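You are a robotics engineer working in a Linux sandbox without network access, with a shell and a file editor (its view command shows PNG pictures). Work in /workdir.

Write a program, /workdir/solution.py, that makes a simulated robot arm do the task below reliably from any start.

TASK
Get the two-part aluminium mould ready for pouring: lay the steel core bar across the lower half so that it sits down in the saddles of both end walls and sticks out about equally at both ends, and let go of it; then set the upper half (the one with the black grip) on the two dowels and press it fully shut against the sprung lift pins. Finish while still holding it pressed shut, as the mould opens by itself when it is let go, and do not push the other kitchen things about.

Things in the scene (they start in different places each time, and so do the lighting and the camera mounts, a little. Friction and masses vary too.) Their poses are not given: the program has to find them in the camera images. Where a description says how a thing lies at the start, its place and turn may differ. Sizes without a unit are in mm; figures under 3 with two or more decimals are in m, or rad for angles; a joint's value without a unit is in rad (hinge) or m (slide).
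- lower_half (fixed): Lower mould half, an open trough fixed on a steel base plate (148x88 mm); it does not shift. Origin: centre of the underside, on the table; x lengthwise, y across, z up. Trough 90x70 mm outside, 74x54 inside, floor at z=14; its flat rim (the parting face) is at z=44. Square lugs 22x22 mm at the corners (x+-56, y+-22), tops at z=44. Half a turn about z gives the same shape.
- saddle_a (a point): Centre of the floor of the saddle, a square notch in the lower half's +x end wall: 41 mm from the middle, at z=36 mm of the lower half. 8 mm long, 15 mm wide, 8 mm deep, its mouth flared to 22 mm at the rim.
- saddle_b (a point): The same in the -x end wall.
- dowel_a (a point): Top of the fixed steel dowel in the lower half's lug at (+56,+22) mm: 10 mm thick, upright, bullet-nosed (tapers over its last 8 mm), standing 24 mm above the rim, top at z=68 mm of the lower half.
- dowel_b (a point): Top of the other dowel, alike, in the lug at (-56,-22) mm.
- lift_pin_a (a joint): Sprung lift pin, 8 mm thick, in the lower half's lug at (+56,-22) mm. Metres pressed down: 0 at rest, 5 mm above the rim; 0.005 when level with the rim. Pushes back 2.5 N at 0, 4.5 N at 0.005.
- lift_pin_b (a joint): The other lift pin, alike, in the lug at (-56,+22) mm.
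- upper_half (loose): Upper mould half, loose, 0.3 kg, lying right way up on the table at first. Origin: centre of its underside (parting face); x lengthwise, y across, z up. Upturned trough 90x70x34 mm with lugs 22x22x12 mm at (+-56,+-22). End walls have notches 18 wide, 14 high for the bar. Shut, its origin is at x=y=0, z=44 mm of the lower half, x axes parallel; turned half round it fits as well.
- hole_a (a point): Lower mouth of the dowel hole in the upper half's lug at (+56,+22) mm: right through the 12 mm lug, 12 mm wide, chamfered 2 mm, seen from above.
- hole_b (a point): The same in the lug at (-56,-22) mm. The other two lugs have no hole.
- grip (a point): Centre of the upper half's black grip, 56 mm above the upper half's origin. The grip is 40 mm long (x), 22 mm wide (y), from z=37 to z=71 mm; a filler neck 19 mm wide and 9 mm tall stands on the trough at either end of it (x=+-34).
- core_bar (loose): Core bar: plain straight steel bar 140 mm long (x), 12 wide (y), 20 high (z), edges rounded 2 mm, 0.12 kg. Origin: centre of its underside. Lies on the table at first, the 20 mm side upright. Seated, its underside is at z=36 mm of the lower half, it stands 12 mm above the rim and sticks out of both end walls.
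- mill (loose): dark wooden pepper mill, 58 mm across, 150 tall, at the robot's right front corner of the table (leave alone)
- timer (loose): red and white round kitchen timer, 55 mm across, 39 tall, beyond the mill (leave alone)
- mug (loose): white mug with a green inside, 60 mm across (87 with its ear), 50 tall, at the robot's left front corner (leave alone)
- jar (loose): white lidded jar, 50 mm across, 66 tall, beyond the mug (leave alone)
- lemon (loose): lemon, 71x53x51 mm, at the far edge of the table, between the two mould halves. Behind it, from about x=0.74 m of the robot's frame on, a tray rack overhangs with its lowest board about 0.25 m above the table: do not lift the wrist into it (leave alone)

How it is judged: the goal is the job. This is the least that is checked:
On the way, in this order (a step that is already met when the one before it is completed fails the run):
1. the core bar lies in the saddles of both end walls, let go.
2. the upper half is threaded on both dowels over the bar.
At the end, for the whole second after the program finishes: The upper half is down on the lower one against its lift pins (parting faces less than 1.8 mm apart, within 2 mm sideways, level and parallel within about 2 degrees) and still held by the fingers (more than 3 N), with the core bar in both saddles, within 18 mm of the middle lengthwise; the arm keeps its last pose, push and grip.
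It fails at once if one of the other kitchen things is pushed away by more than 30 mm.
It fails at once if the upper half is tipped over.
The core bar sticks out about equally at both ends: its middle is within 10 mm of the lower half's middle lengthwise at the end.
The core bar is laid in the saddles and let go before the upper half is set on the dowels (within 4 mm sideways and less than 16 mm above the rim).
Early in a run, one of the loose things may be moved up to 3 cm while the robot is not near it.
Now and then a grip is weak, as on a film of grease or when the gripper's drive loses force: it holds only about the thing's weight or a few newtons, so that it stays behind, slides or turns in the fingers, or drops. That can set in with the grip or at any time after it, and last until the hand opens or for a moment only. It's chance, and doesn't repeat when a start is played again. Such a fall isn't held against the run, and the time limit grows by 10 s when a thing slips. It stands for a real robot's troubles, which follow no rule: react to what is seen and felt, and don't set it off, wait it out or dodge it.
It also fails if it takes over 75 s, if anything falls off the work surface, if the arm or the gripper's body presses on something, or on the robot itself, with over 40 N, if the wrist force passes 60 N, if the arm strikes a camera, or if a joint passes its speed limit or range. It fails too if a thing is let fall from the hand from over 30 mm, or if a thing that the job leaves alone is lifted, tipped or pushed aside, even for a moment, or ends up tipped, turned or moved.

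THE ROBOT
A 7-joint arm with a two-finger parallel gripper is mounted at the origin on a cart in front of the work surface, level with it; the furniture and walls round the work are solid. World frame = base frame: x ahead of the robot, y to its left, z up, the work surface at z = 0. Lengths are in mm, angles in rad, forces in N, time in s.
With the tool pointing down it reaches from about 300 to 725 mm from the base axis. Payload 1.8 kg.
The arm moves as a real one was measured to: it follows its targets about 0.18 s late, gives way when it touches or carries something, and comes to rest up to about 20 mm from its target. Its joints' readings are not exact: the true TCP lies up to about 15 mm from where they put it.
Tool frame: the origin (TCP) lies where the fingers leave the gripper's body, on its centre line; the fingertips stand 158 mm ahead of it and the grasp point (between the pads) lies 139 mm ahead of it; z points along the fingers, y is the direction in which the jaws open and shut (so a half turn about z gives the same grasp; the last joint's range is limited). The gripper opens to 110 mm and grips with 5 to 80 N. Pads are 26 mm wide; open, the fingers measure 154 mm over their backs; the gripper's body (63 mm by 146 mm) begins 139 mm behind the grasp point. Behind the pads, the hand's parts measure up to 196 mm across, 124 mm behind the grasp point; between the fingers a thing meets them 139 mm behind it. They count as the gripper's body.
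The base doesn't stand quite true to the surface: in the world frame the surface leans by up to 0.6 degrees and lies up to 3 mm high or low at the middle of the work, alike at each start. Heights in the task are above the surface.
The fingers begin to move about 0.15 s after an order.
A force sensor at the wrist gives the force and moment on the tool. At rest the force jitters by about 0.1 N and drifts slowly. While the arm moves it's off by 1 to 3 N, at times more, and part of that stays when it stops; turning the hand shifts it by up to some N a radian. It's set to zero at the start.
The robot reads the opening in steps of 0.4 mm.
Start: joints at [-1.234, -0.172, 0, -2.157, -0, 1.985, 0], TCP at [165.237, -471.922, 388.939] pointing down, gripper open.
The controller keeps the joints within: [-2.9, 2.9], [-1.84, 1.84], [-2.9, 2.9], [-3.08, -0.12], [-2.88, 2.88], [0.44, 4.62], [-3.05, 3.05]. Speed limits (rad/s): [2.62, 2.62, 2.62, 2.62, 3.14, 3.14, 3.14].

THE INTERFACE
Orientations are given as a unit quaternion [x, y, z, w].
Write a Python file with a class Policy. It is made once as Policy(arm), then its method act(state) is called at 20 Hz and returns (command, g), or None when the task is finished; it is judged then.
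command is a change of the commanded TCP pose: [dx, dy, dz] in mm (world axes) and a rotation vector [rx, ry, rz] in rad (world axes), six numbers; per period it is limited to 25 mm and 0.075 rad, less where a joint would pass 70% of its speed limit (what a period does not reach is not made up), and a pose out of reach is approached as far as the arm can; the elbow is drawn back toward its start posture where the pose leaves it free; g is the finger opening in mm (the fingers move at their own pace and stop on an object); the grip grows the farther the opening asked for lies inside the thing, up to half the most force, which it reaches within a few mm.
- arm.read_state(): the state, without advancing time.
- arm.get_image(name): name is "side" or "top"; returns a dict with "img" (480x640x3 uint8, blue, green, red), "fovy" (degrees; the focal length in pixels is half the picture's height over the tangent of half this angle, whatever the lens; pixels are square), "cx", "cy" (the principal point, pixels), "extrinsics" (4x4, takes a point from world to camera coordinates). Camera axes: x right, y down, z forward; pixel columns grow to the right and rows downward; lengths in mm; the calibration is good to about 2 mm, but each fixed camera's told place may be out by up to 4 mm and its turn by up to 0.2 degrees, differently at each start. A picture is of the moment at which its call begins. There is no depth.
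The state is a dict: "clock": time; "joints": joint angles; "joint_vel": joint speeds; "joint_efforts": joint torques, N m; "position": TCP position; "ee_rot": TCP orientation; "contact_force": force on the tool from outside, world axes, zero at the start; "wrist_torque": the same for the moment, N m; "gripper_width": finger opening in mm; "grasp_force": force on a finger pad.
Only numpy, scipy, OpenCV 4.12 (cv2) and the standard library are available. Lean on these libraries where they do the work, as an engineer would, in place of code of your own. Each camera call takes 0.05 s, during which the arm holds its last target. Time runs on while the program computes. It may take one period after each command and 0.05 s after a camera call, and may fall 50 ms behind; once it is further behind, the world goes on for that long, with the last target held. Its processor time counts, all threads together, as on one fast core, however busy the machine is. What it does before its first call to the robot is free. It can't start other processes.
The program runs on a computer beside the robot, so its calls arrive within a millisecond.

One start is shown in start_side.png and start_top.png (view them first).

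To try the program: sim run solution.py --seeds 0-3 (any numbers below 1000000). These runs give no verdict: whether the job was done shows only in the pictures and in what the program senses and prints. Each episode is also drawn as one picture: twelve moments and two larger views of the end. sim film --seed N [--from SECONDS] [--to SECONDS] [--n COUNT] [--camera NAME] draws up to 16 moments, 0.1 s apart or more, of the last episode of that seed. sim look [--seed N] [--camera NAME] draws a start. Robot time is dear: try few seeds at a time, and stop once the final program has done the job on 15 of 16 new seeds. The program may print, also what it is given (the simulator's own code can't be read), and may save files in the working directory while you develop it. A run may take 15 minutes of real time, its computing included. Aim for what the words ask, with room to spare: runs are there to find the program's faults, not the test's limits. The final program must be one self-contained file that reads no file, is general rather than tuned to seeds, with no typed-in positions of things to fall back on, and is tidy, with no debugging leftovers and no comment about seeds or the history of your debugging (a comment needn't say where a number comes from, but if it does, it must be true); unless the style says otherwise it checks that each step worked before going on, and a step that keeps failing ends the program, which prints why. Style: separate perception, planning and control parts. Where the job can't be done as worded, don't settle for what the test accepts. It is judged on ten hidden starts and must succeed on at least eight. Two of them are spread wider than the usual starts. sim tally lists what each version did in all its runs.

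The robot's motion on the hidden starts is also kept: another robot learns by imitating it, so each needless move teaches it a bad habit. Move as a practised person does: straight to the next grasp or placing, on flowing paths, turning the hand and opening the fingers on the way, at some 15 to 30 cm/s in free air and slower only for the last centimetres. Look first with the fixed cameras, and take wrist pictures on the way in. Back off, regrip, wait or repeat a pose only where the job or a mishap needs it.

View /workdir/start_side.png

View /workdir/start_top.png

```bash
cd /workdir; ls -la; sim --help; sim run --help; sim look --help; sim film --help; nproc; python3 -V
```

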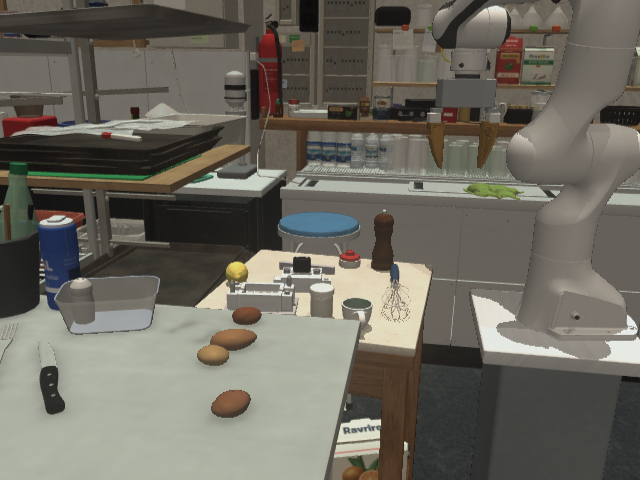

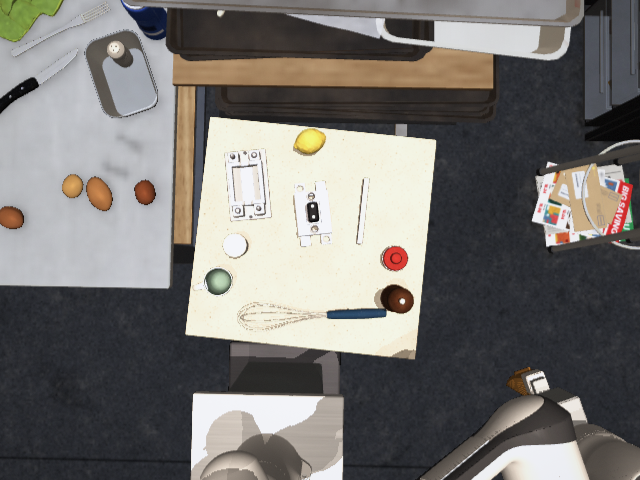

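```text
total 744
drwxr-xr-x  3 agent agent   4096 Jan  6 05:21 .
drwxr-xr-x 23 root  root    4096 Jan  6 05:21 ..
drwxr-xr-x  2 agent agent   4096 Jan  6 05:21 pics
-rw-r--r--  1 agent agent 367997 Jan  1  1970 start_side.png
-rw-r--r--  1 agent agent 380836 Jan  1  1970 start_top.png
usage: sim [-h] {run,look,film,tally} ...

positional arguments:
  {run,look,film,tally}

options:
  -h, --help            show this help message and exit
usage: sim run [-h] [--seeds SEEDS] [--film] program

positional arguments:
  program

options:
  -h, --help     show this help message and exit
  --seeds SEEDS
  --film
usage: sim look [-h] [--seed SEED] [--camera CAMERA]

options:
  -h, --help       show this help message and exit
  --seed SEED
  --camera CAMERA
usage: sim film [-h] [--seed SEED] [--from START] [--to STOP] [--n N]
                [--camera CAMERA]

options:
  -h, --help       show this help message and exit
  --seed SEED
  --from START
  --to STOP
  --n N
  --camera CAMERA
4
Python 3.13.15
```

```bash
cd /workdir; mkdir -p d; cat > probe.py <<'E'
import numpy as np, pickle, time, os
class Policy:
    def __init__(s, arm):
        s.arm=arm
    def act(s, st):
        d={n:s.arm.get_image(n) for n in ("top","side")}
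        d['top2']=s.arm.get_image('top')
        d['st']=st
        k=len([f for f in os.listdir('d') if f.startswith('p')])
        pickle.dump(d,open('d/p%d.pkl'%k,'wb'))
        np.set_printoptions(precision=4,suppress=True)
        print(st)
        for n in ("top","side"):
            print({k:v for k,v in d[n].items() if k!='img'})
        return None
E
time sim run probe.py --seeds 0-1; ls pics d; sim look --seed 2; sim look --seed 2 --camera xx; sim tally
```

```text
seed 0: ran (1.45 s)
  peaks (forces smoothed over 0.04 s; joint_speed as a share of its limit): {'wrist_N': 0.05, 'joint_speed': 0.0}
  printed:
    {'clock': 0.0, 'joints': array([-1.234 , -0.1615,  0.    , -2.1563,  0.    ,  1.9854,  0.    ]), 'joint_vel': array([-0.0019, -0.0006, -0.0017, -0.0002,  0.0011,  0.0024,  0.    ]), 'joint_efforts': array([ -0.2756, -28.7954,  -0.4808,  25.964 ,   0.7332,   2.8423,
            -0.0312]), 'position': array([ 165.5022, -472.6243,  384.0572]), 'ee_rot': array([ 0.8156, -0.5786, -0.0038, -0.0027]), 'contact_force': array([0., 0., 0.]), 'wrist_torque': array([-0.0044, -0.0028, -0.0066]), 'grasp_force': 0.0, 'gripper_width': 110.376}
    {'fovy': 40.72141172851012, 'cx': 307.54697250685444, 'cy': 231.75082852640173, 'extrinsics': array([[   0.0041,   -1.    ,   -0.0019,  -71.5195],
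           [  -0.9974,   -0.004 ,   -0.072 ,  520.5883],
           [   0.072 ,    0.0022,   -0.9974, 1347.8096],
           [   0.    ,    0.    ,    0.    ,    1.    ]])}
    {'fovy': 44.052274606237546, 'cx': 315.52979266513967, 'cy': 253.3443588553612, 'extrinsics': array([[  -0.9854,   -0.1686,   -0.024 ,  477.3675],
           [  -0.0286,    0.3028,   -0.9526,  112.326 ],
           [   0.1679,   -0.938 ,   -0.3032, 1180.7208],
           [   0.    ,    0.    ,    0.    ,    1.    ]])}
seed 1: ran (1.45 s)
  peaks (forces smoothed over 0.04 s; joint_speed as a share of its limit): {'wrist_N': 0.05, 'joint_speed': 0.0}
  printed:
    {'clock': 0.0, 'joints': array([-1.234 , -0.1615,  0.    , -2.1563,  0.    ,  1.9855, -0.    ]), 'joint_vel': array([-0.0016,  0.0001,  0.0022,  0.0016,  0.0014,  0.0009,  0.0006]), 'joint_efforts': array([ -0.2732, -28.7782,  -0.4726,  25.9844,   0.7485,   2.8488,
            -0.0315]), 'position': array([ 165.502 , -472.6253,  384.055 ]), 'ee_rot': array([ 0.8156, -0.5786, -0.0038, -0.0027]), 'contact_force': array([0., 0., 0.]), 'wrist_torque': array([ 0.0065, -0.015 ,  0.0044]), 'grasp_force': 0.0, 'gripper_width': 110.376}
    {'fovy': 40.72141172851012, 'cx': 307.54697250685444, 'cy': 231.75082852640173, 'extrinsics': array([[  -0.0194,   -0.9998,    0.0033,  -80.1479],
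           [  -0.9987,    0.0192,   -0.0473,  491.0772],
           [   0.0473,   -0.0042,   -0.9989, 1356.7603],
           [   0.    ,    0.    ,    0.    ,    1.    ]])}
    {'fovy': 44.052274606237546, 'cx': 315.52979266513967, 'cy': 253.3443588553612, 'extrinsics': array([[  -0.9881,   -0.1529,   -0.0177,  475.231 ],
           [  -0.0331,    0.3231,   -0.9458,  107.6074],
           [   0.1503,   -0.9339,   -0.3244, 1200.5943],
           [   0.    ,    0.    ,    0.    ,    1.    ]])}
2 run
d:
p0.pkl
p1.pkl

pics:
picture: /workdir/pics/look_1.png
version 1, probe.py: 2 runs, on seeds 0-1; peak wrist force 0 N, highest fall 0 mm, largest shift of a thing to be left alone 0 mm
The program as it stands hasn't run.

real	0m6.867s
user	0m0.031s
sys	0m0.005s
refused: cameras: side, top
```

```bash
cd /workdir; cat > v.py <<'E'
import pickle,cv2,numpy as np
rows=[]
for k in (0,1):
    d=pickle.load(open(f'd/p{k}.pkl','rb'))
    t=d['top']['img'][100:370,170:450]; s=d['side']['img'][195:365,180:450]
    cv2.imwrite(f'd/t{k}.png',cv2.resize(t,None,fx=4,fy=4,interpolation=cv2.INTER_CUBIC))
    cv2.imwrite(f'd/s{k}.png',cv2.resize(s,None,fx=5,fy=5,interpolation=cv2.INTER_CUBIC))
    print((d['top']['img'].astype(float)-d['top2']['img']).std())
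E
python3 v.py
```

View /workdir/d/t0.png

View /workdir/d/s0.png

View /workdir/d/t1.png

View /workdir/pics/look_1.png

```text
0.8717990623410447
0.8863726120595357
```

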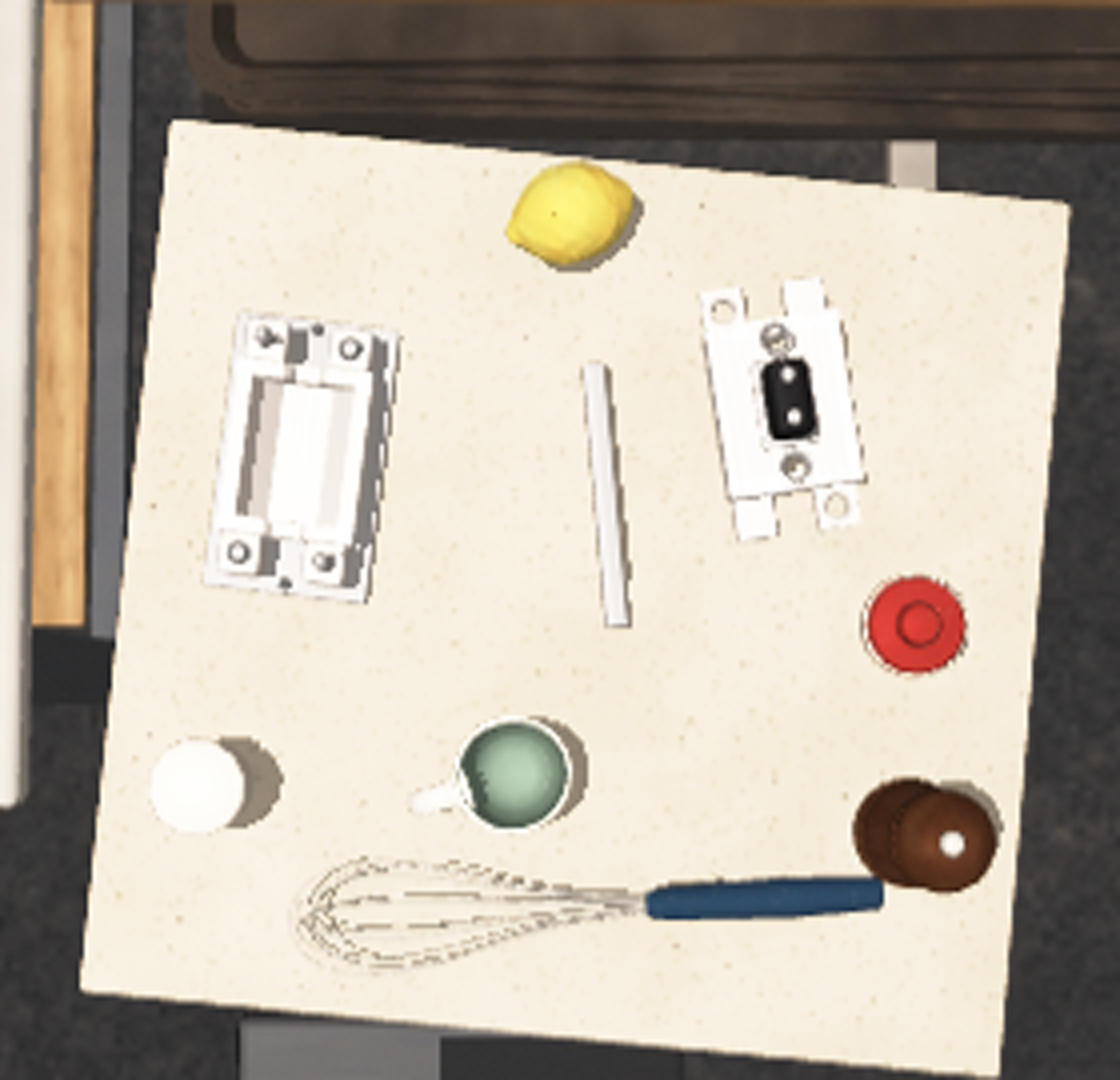

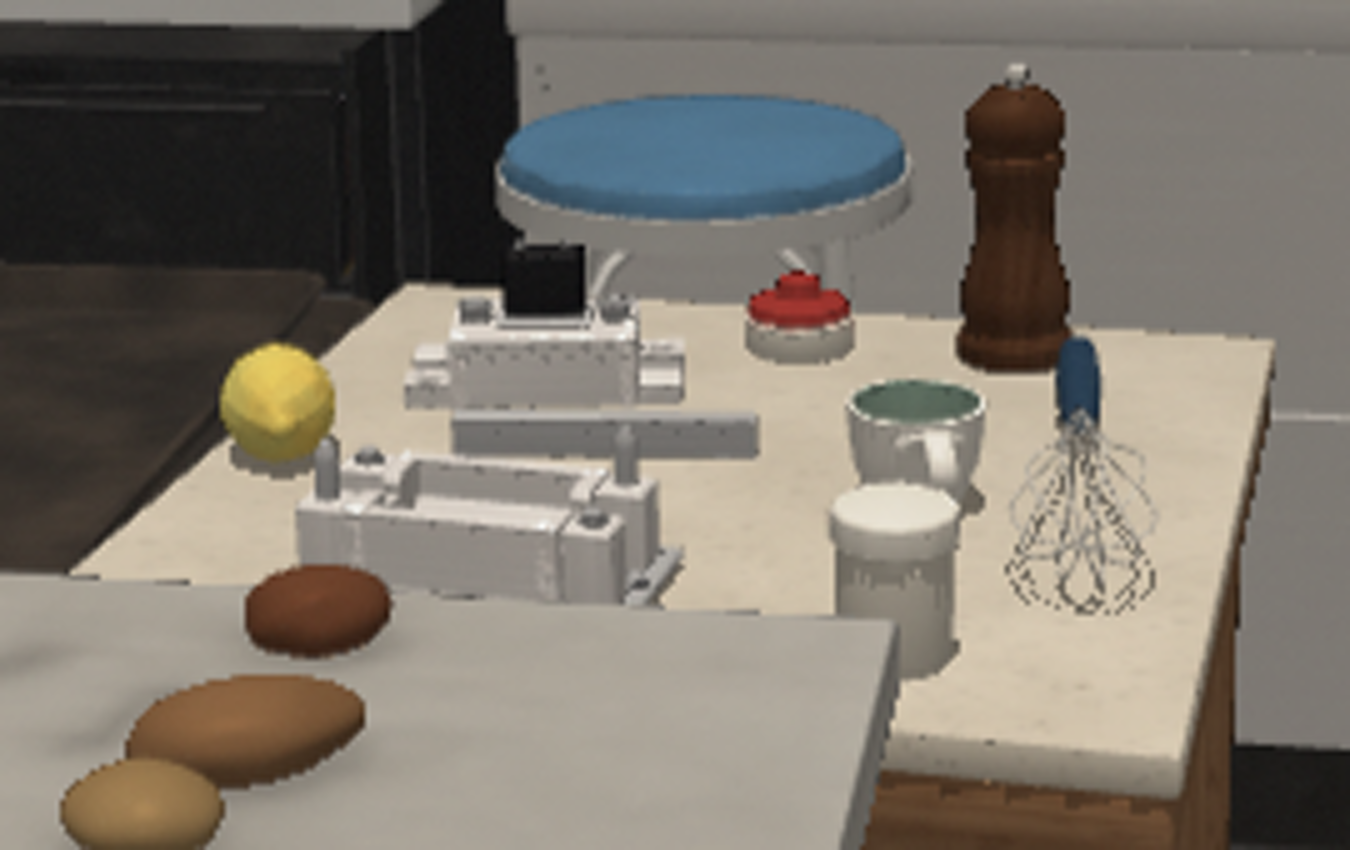

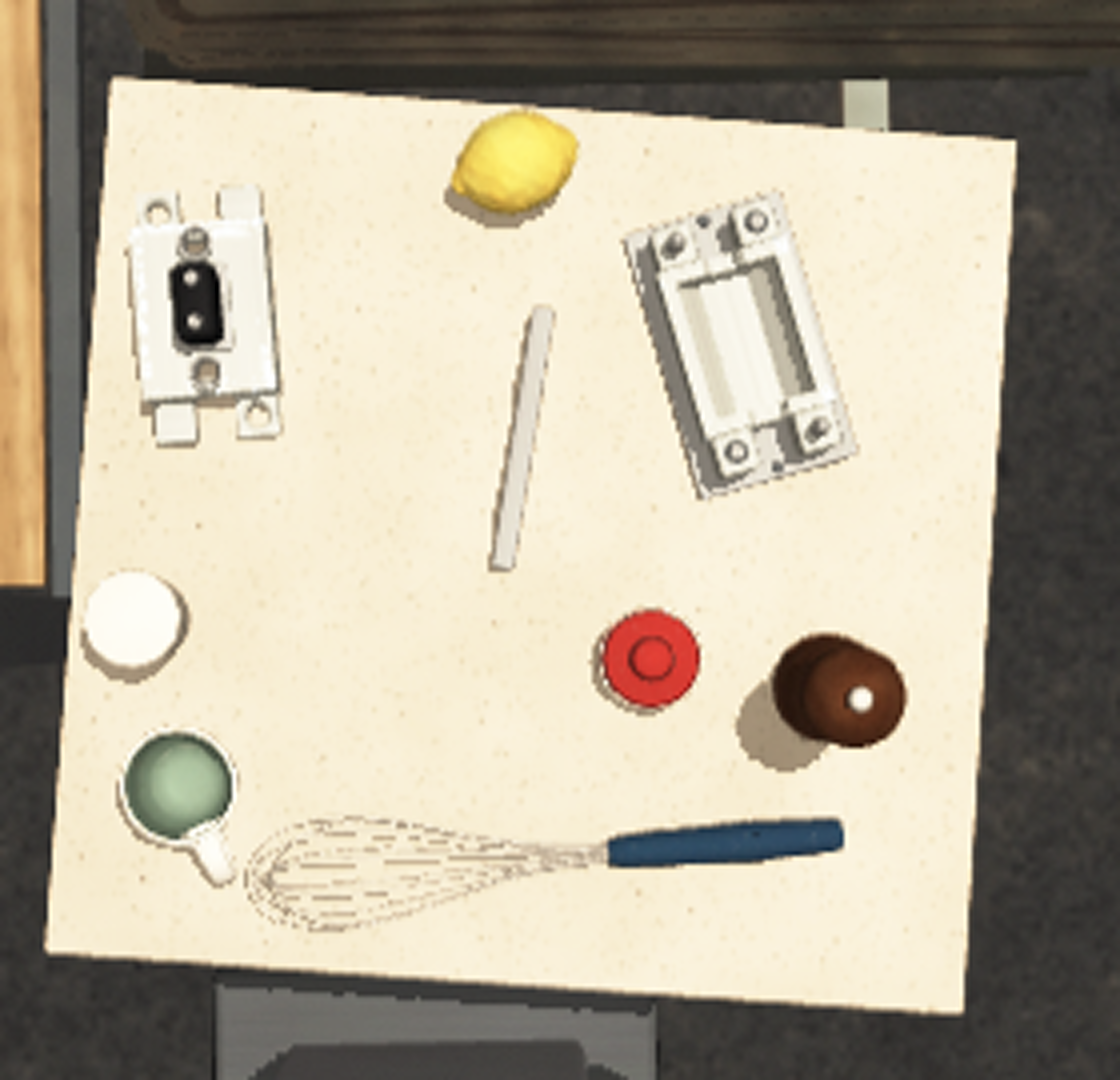

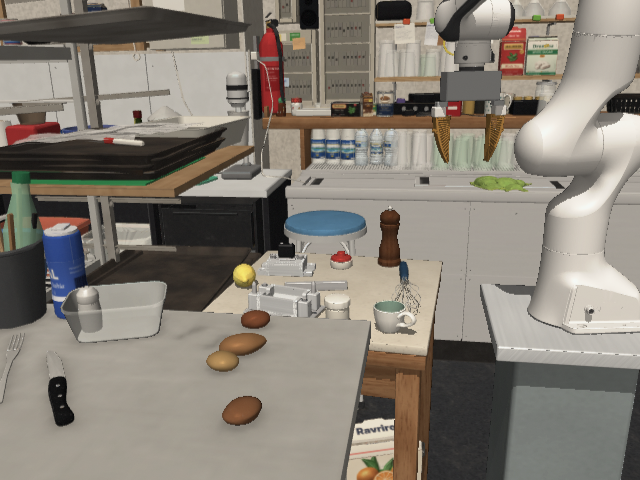

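```bash
cd /workdir; sed -i '/print/d' probe.py; sed -i '/for n in ("top","side"):$/d' probe.py; sim run probe.py --seeds 2-17 | grep -c ran; cat > v.py <<'E'
import pickle,cv2,numpy as np
T=[];S=[]
for k in range(2,18):
    d=pickle.load(open(f'd/p{k}.pkl','rb'))
    t=d['top']['img'][95:375,165:465]; s=d['side']['img'][200:365,180:450]
    T.append(cv2.resize(t,None,fx=1.5,fy=1.5,interpolation=cv2.INTER_CUBIC)); S.append(cv2.resize(s,None,fx=1.7,fy=1.7,interpolation=cv2.INTER_CUBIC))
    print([np.round(np.linalg.inv(d[c]['extrinsics'])[:3,3]) for c in('top','side')], d['top']['fovy'],d['top']['cx'])
cv2.imwrite('d/T.png',np.vstack([np.hstack(T[i:i+4]) for i in range(0,16,4)]))
cv2.imwrite('d/S.png',np.vstack([np.hstack(S[i:i+4]) for i in range(0,16,4)]))
E
python3 v.py
```

View /workdir/d/T.png

View /workdir/d/S.png

```text
16
[array([ 409.,  -91., 1405.]), array([ 297., 1153.,  494.])] 40.72141172851012 307.54697250685444
[array([ 425.,  -91., 1401.]), array([ 275., 1150.,  490.])] 40.72141172851012 307.54697250685444
[array([ 427.,  -85., 1376.]), array([ 282., 1161.,  500.])] 40.72141172851012 307.54697250685444
[array([ 400.,  -85., 1405.]), array([ 305., 1149.,  484.])] 40.72141172851012 307.54697250685444
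[array([ 409., -104., 1405.]), array([ 279., 1147.,  499.])] 40.72141172851012 307.54697250685444
[array([ 427.,  -74., 1375.]), array([ 278., 1134.,  469.])] 40.72141172851012 307.54697250685444
[array([ 399.,  -77., 1395.]), array([ 304., 1163.,  492.])] 40.72141172851012 307.54697250685444
[array([ 396.,  -91., 1401.]), array([ 294., 1134.,  484.])] 40.72141172851012 307.54697250685444
[array([ 413.,  -87., 1409.]), array([ 290., 1173.,  475.])] 40.72141172851012 307.54697250685444
[array([ 402.,  -86., 1376.]), array([ 280., 1152.,  479.])] 40.72141172851012 307.54697250685444
[array([ 406.,  -93., 1408.]), array([ 299., 1141.,  495.])] 40.72141172851012 307.54697250685444
[array([ 424., -100., 1384.]), array([ 302., 1136.,  479.])] 40.72141172851012 307.54697250685444
[array([ 400.,  -91., 1375.]), array([ 308., 1168.,  481.])] 40.72141172851012 307.54697250685444
[array([ 403., -100., 1374.]), array([ 308., 1136.,  494.])] 40.72141172851012 307.54697250685444
[array([ 422.,  -78., 1374.]), array([ 286., 1134.,  494.])] 40.72141172851012 307.54697250685444
[array([ 399.,  -90., 1406.]), array([ 309., 1146.,  494.])] 40.72141172851012 307.54697250685444
```

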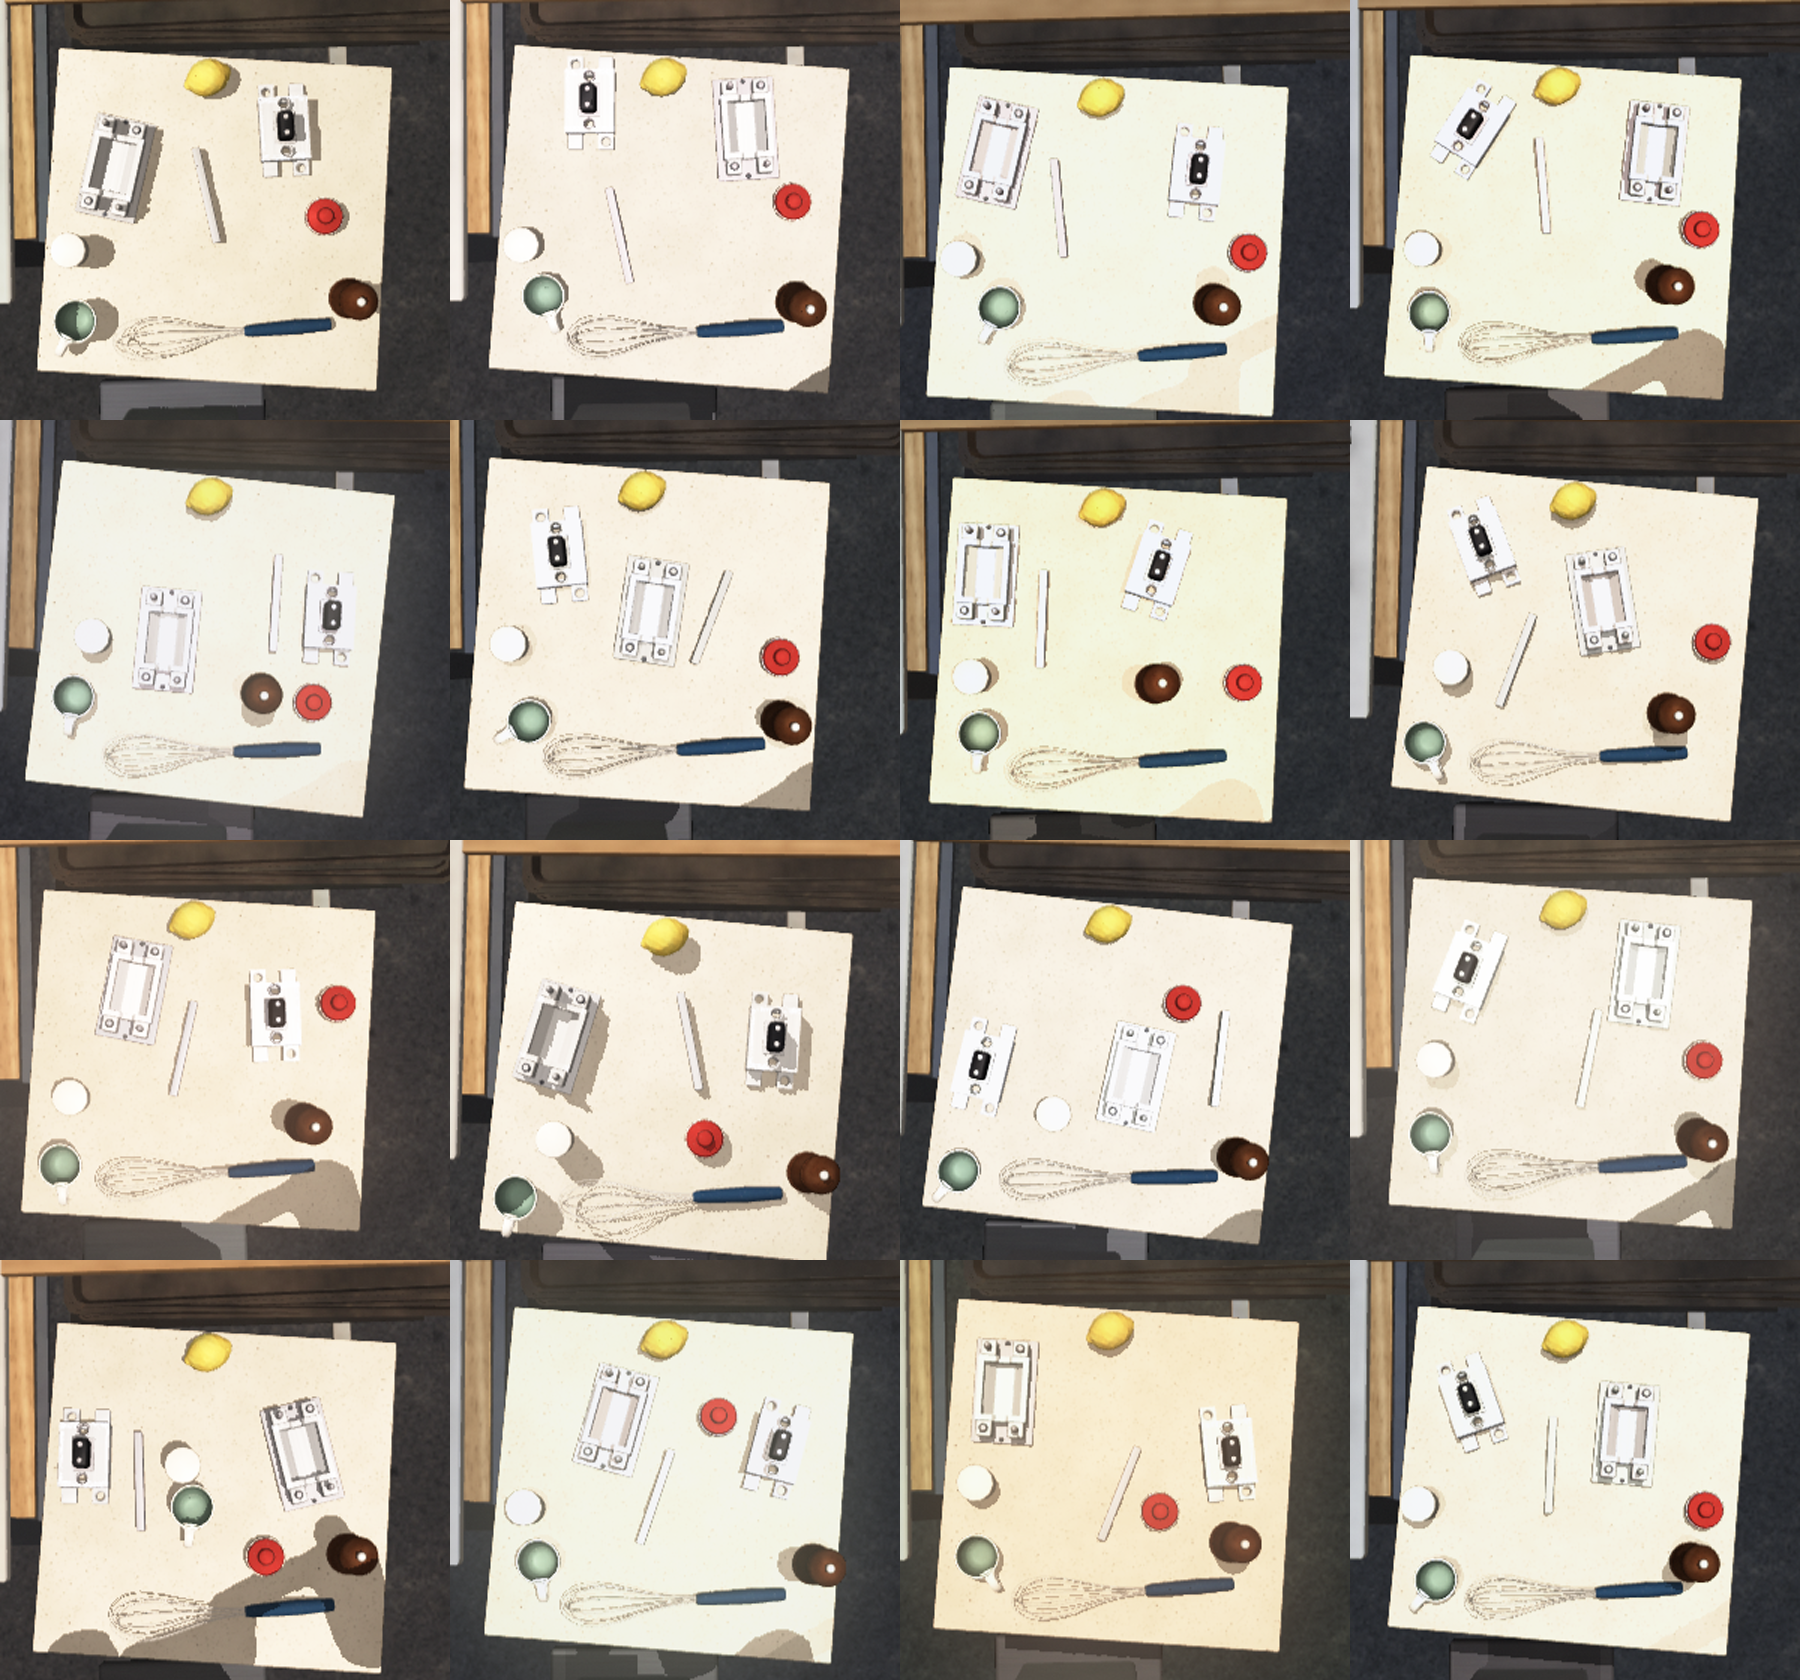

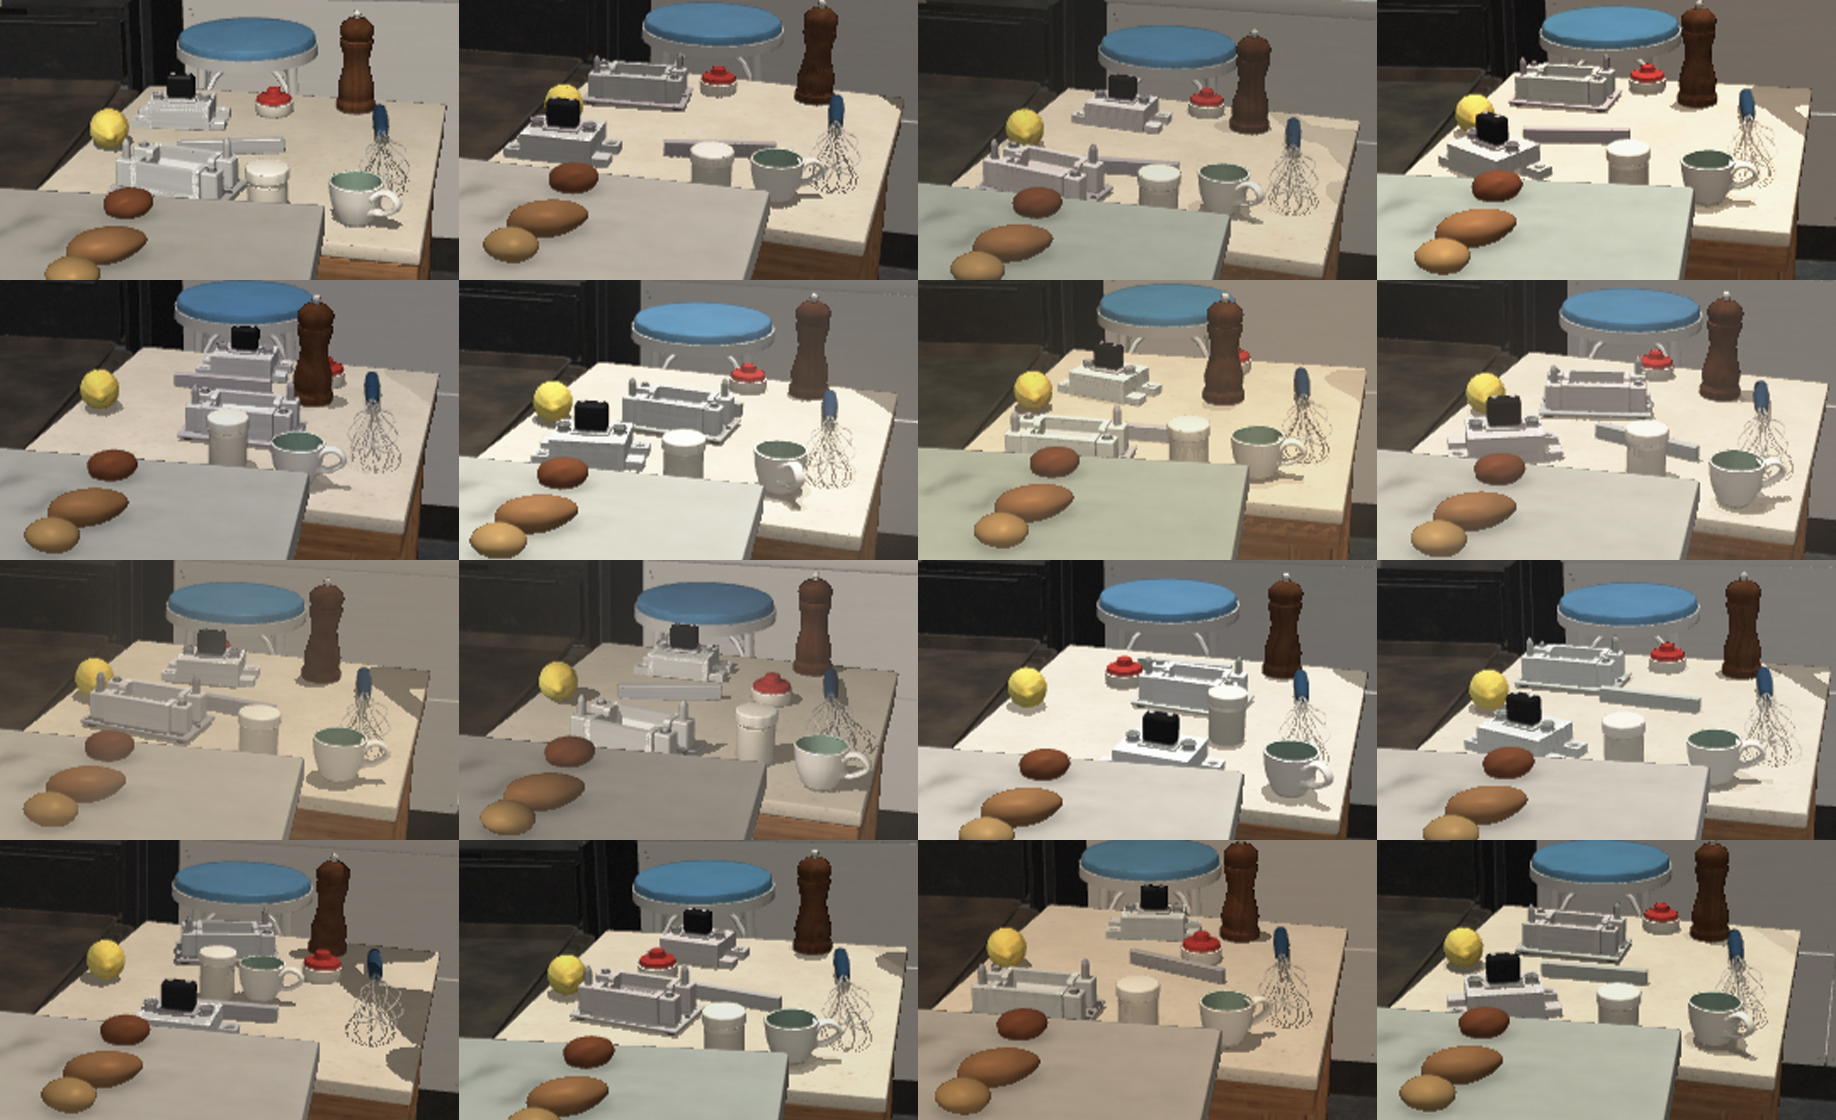

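```bash
cd /workdir; cat > probe2.py <<'E'
import numpy as np, pickle, os
from scipy.spatial.transform import Rotation as Ro
def down(y): return Ro.from_euler('z',y)*Ro.from_euler('x',np.pi)
class Policy:
    def __init__(s, arm):
        s.arm=arm; s.log=[]; s.pics=[]; s.g=s.run()
    def act(s, st):
        s.st=st
        try: return next(s.g)
        except StopIteration:
            k=len([f for f in os.listdir('d') if f.startswith('m')])
            pickle.dump((s.log,s.pics),open('d/m%d.pkl'%k,'wb')); return None
    def snap(s):
        d={}
        for n in('top','side'):
            st=s.arm.read_state(); d[n]=s.arm.get_image(n); d[n]['st']=st
        s.pics.append(d)
    def step(s,p,R,g):
        c=np.r_[p-s.p,(R*s.R.inv()).as_rotvec()]; s.p=p; s.R=R
        s.log.append((s.st,p,R.as_quat(),g)); return c,g
    def run(s):
        s.p=s.st['position'].copy(); s.R=Ro.from_quat(s.st['ee_rot']); s.snap()
        for P,y,g,T in [((430,-250,390),-.5,80,1.8),((550,-200,330),0,50,1.2),((600,-200,255),0,50,.8),((550,-60,255),.3,50,1),((600,90,255),0,50,1),((500,90,255),-.3,12,1),((520,-60,220),0,12,1.2)]:
            p0=s.p; R0=s.R; rv=(down(y)*R0.inv()).as_rotvec(); n=int(T*20)
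            for i in range(1,n+1):
                u=i/n; u=u*u*(3-2*u)
                yield s.step(p0+(np.array(P)-p0)*u,Ro.from_rotvec(rv*u)*R0,g)
            for i in range(14): yield s.step(s.p,s.R,g)
            s.snap()
            print(P,y,np.round(s.st['position']-s.p,1),np.round((Ro.from_quat(s.st['ee_rot'])*s.R.inv()).as_rotvec(),4),np.round(s.st['contact_force'],1),s.st['gripper_width'])
E
sim run probe2.py --seeds 0; cat > v.py <<'E'
import pickle,cv2,numpy as np,sys
log,pics=pickle.load(open(sys.argv[1],'rb'))
T=[cv2.resize(d['top']['img'][60:360,170:470],None,fx=1.6,fy=1.6,interpolation=cv2.INTER_CUBIC) for d in pics[:8]]
S=[cv2.resize(d['side']['img'][60:360,170:470],None,fx=1.6,fy=1.6,interpolation=cv2.INTER_CUBIC) for d in pics[:8]]
cv2.imwrite('d/T.png',np.vstack([np.hstack(T[i:i+4]) for i in range(0,8,4)]))
cv2.imwrite('d/S.png',np.vstack([np.hstack(S[i:i+4]) for i in range(0,8,4)]))
E
python3 v.py d/m0.pkl
```

View /workdir/d/T.png

View /workdir/d/S.png

```text
seed 0: ran (15.0 s)
  peaks (forces smoothed over 0.04 s; joint_speed as a share of its limit): {'wrist_N': 1.3, 'joint_speed': 0.28}
  printed:
    (430, -250, 390) -0.5 [-3.1  3.2 -2.3] [ 0.0012  0.0021 -0.0145] [-3.9 -0.7 -0.3] 80.136
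    (550, -200, 330) 0 [-3.3  3.3 -2.6] [ 0.0131  0.0018 -0.0166] [-5.8 -2.4 -0.2] 49.896
    (600, -200, 255) 0 [-3.1  1.7 -3. ] [ 0.0151 -0.0009  0.014 ] [-5.8 -2.4 -0.2] 49.896
    (550, -60, 255) 0.3 [ 4.5 -0.3 -3.1] [ 0.0027  0.0147 -0.0123] [-6.3 -3.9 -0. ] 49.896
    (600, 90, 255) 0 [-1.6 -0.4 -2.8] [ 0.0117 -0.0207  0.0122] [-5.9 -2.8 -0.1] 49.896
    (500, 90, 255) -0.3 [ 4.5 -1.4 -2.2] [-0.0153  0.0134  0.0219] [-5.2 -1.3 -0.3] 12.096
    (520, -60, 220) 0 [-5.6  1.1 -0.3] [-0.0116  0.0082 -0.0085] [-6.  -2.5 -0.1] 12.096
seed 0 drawn, picture: /workdir/pics/film_19_0.png
1 run
```

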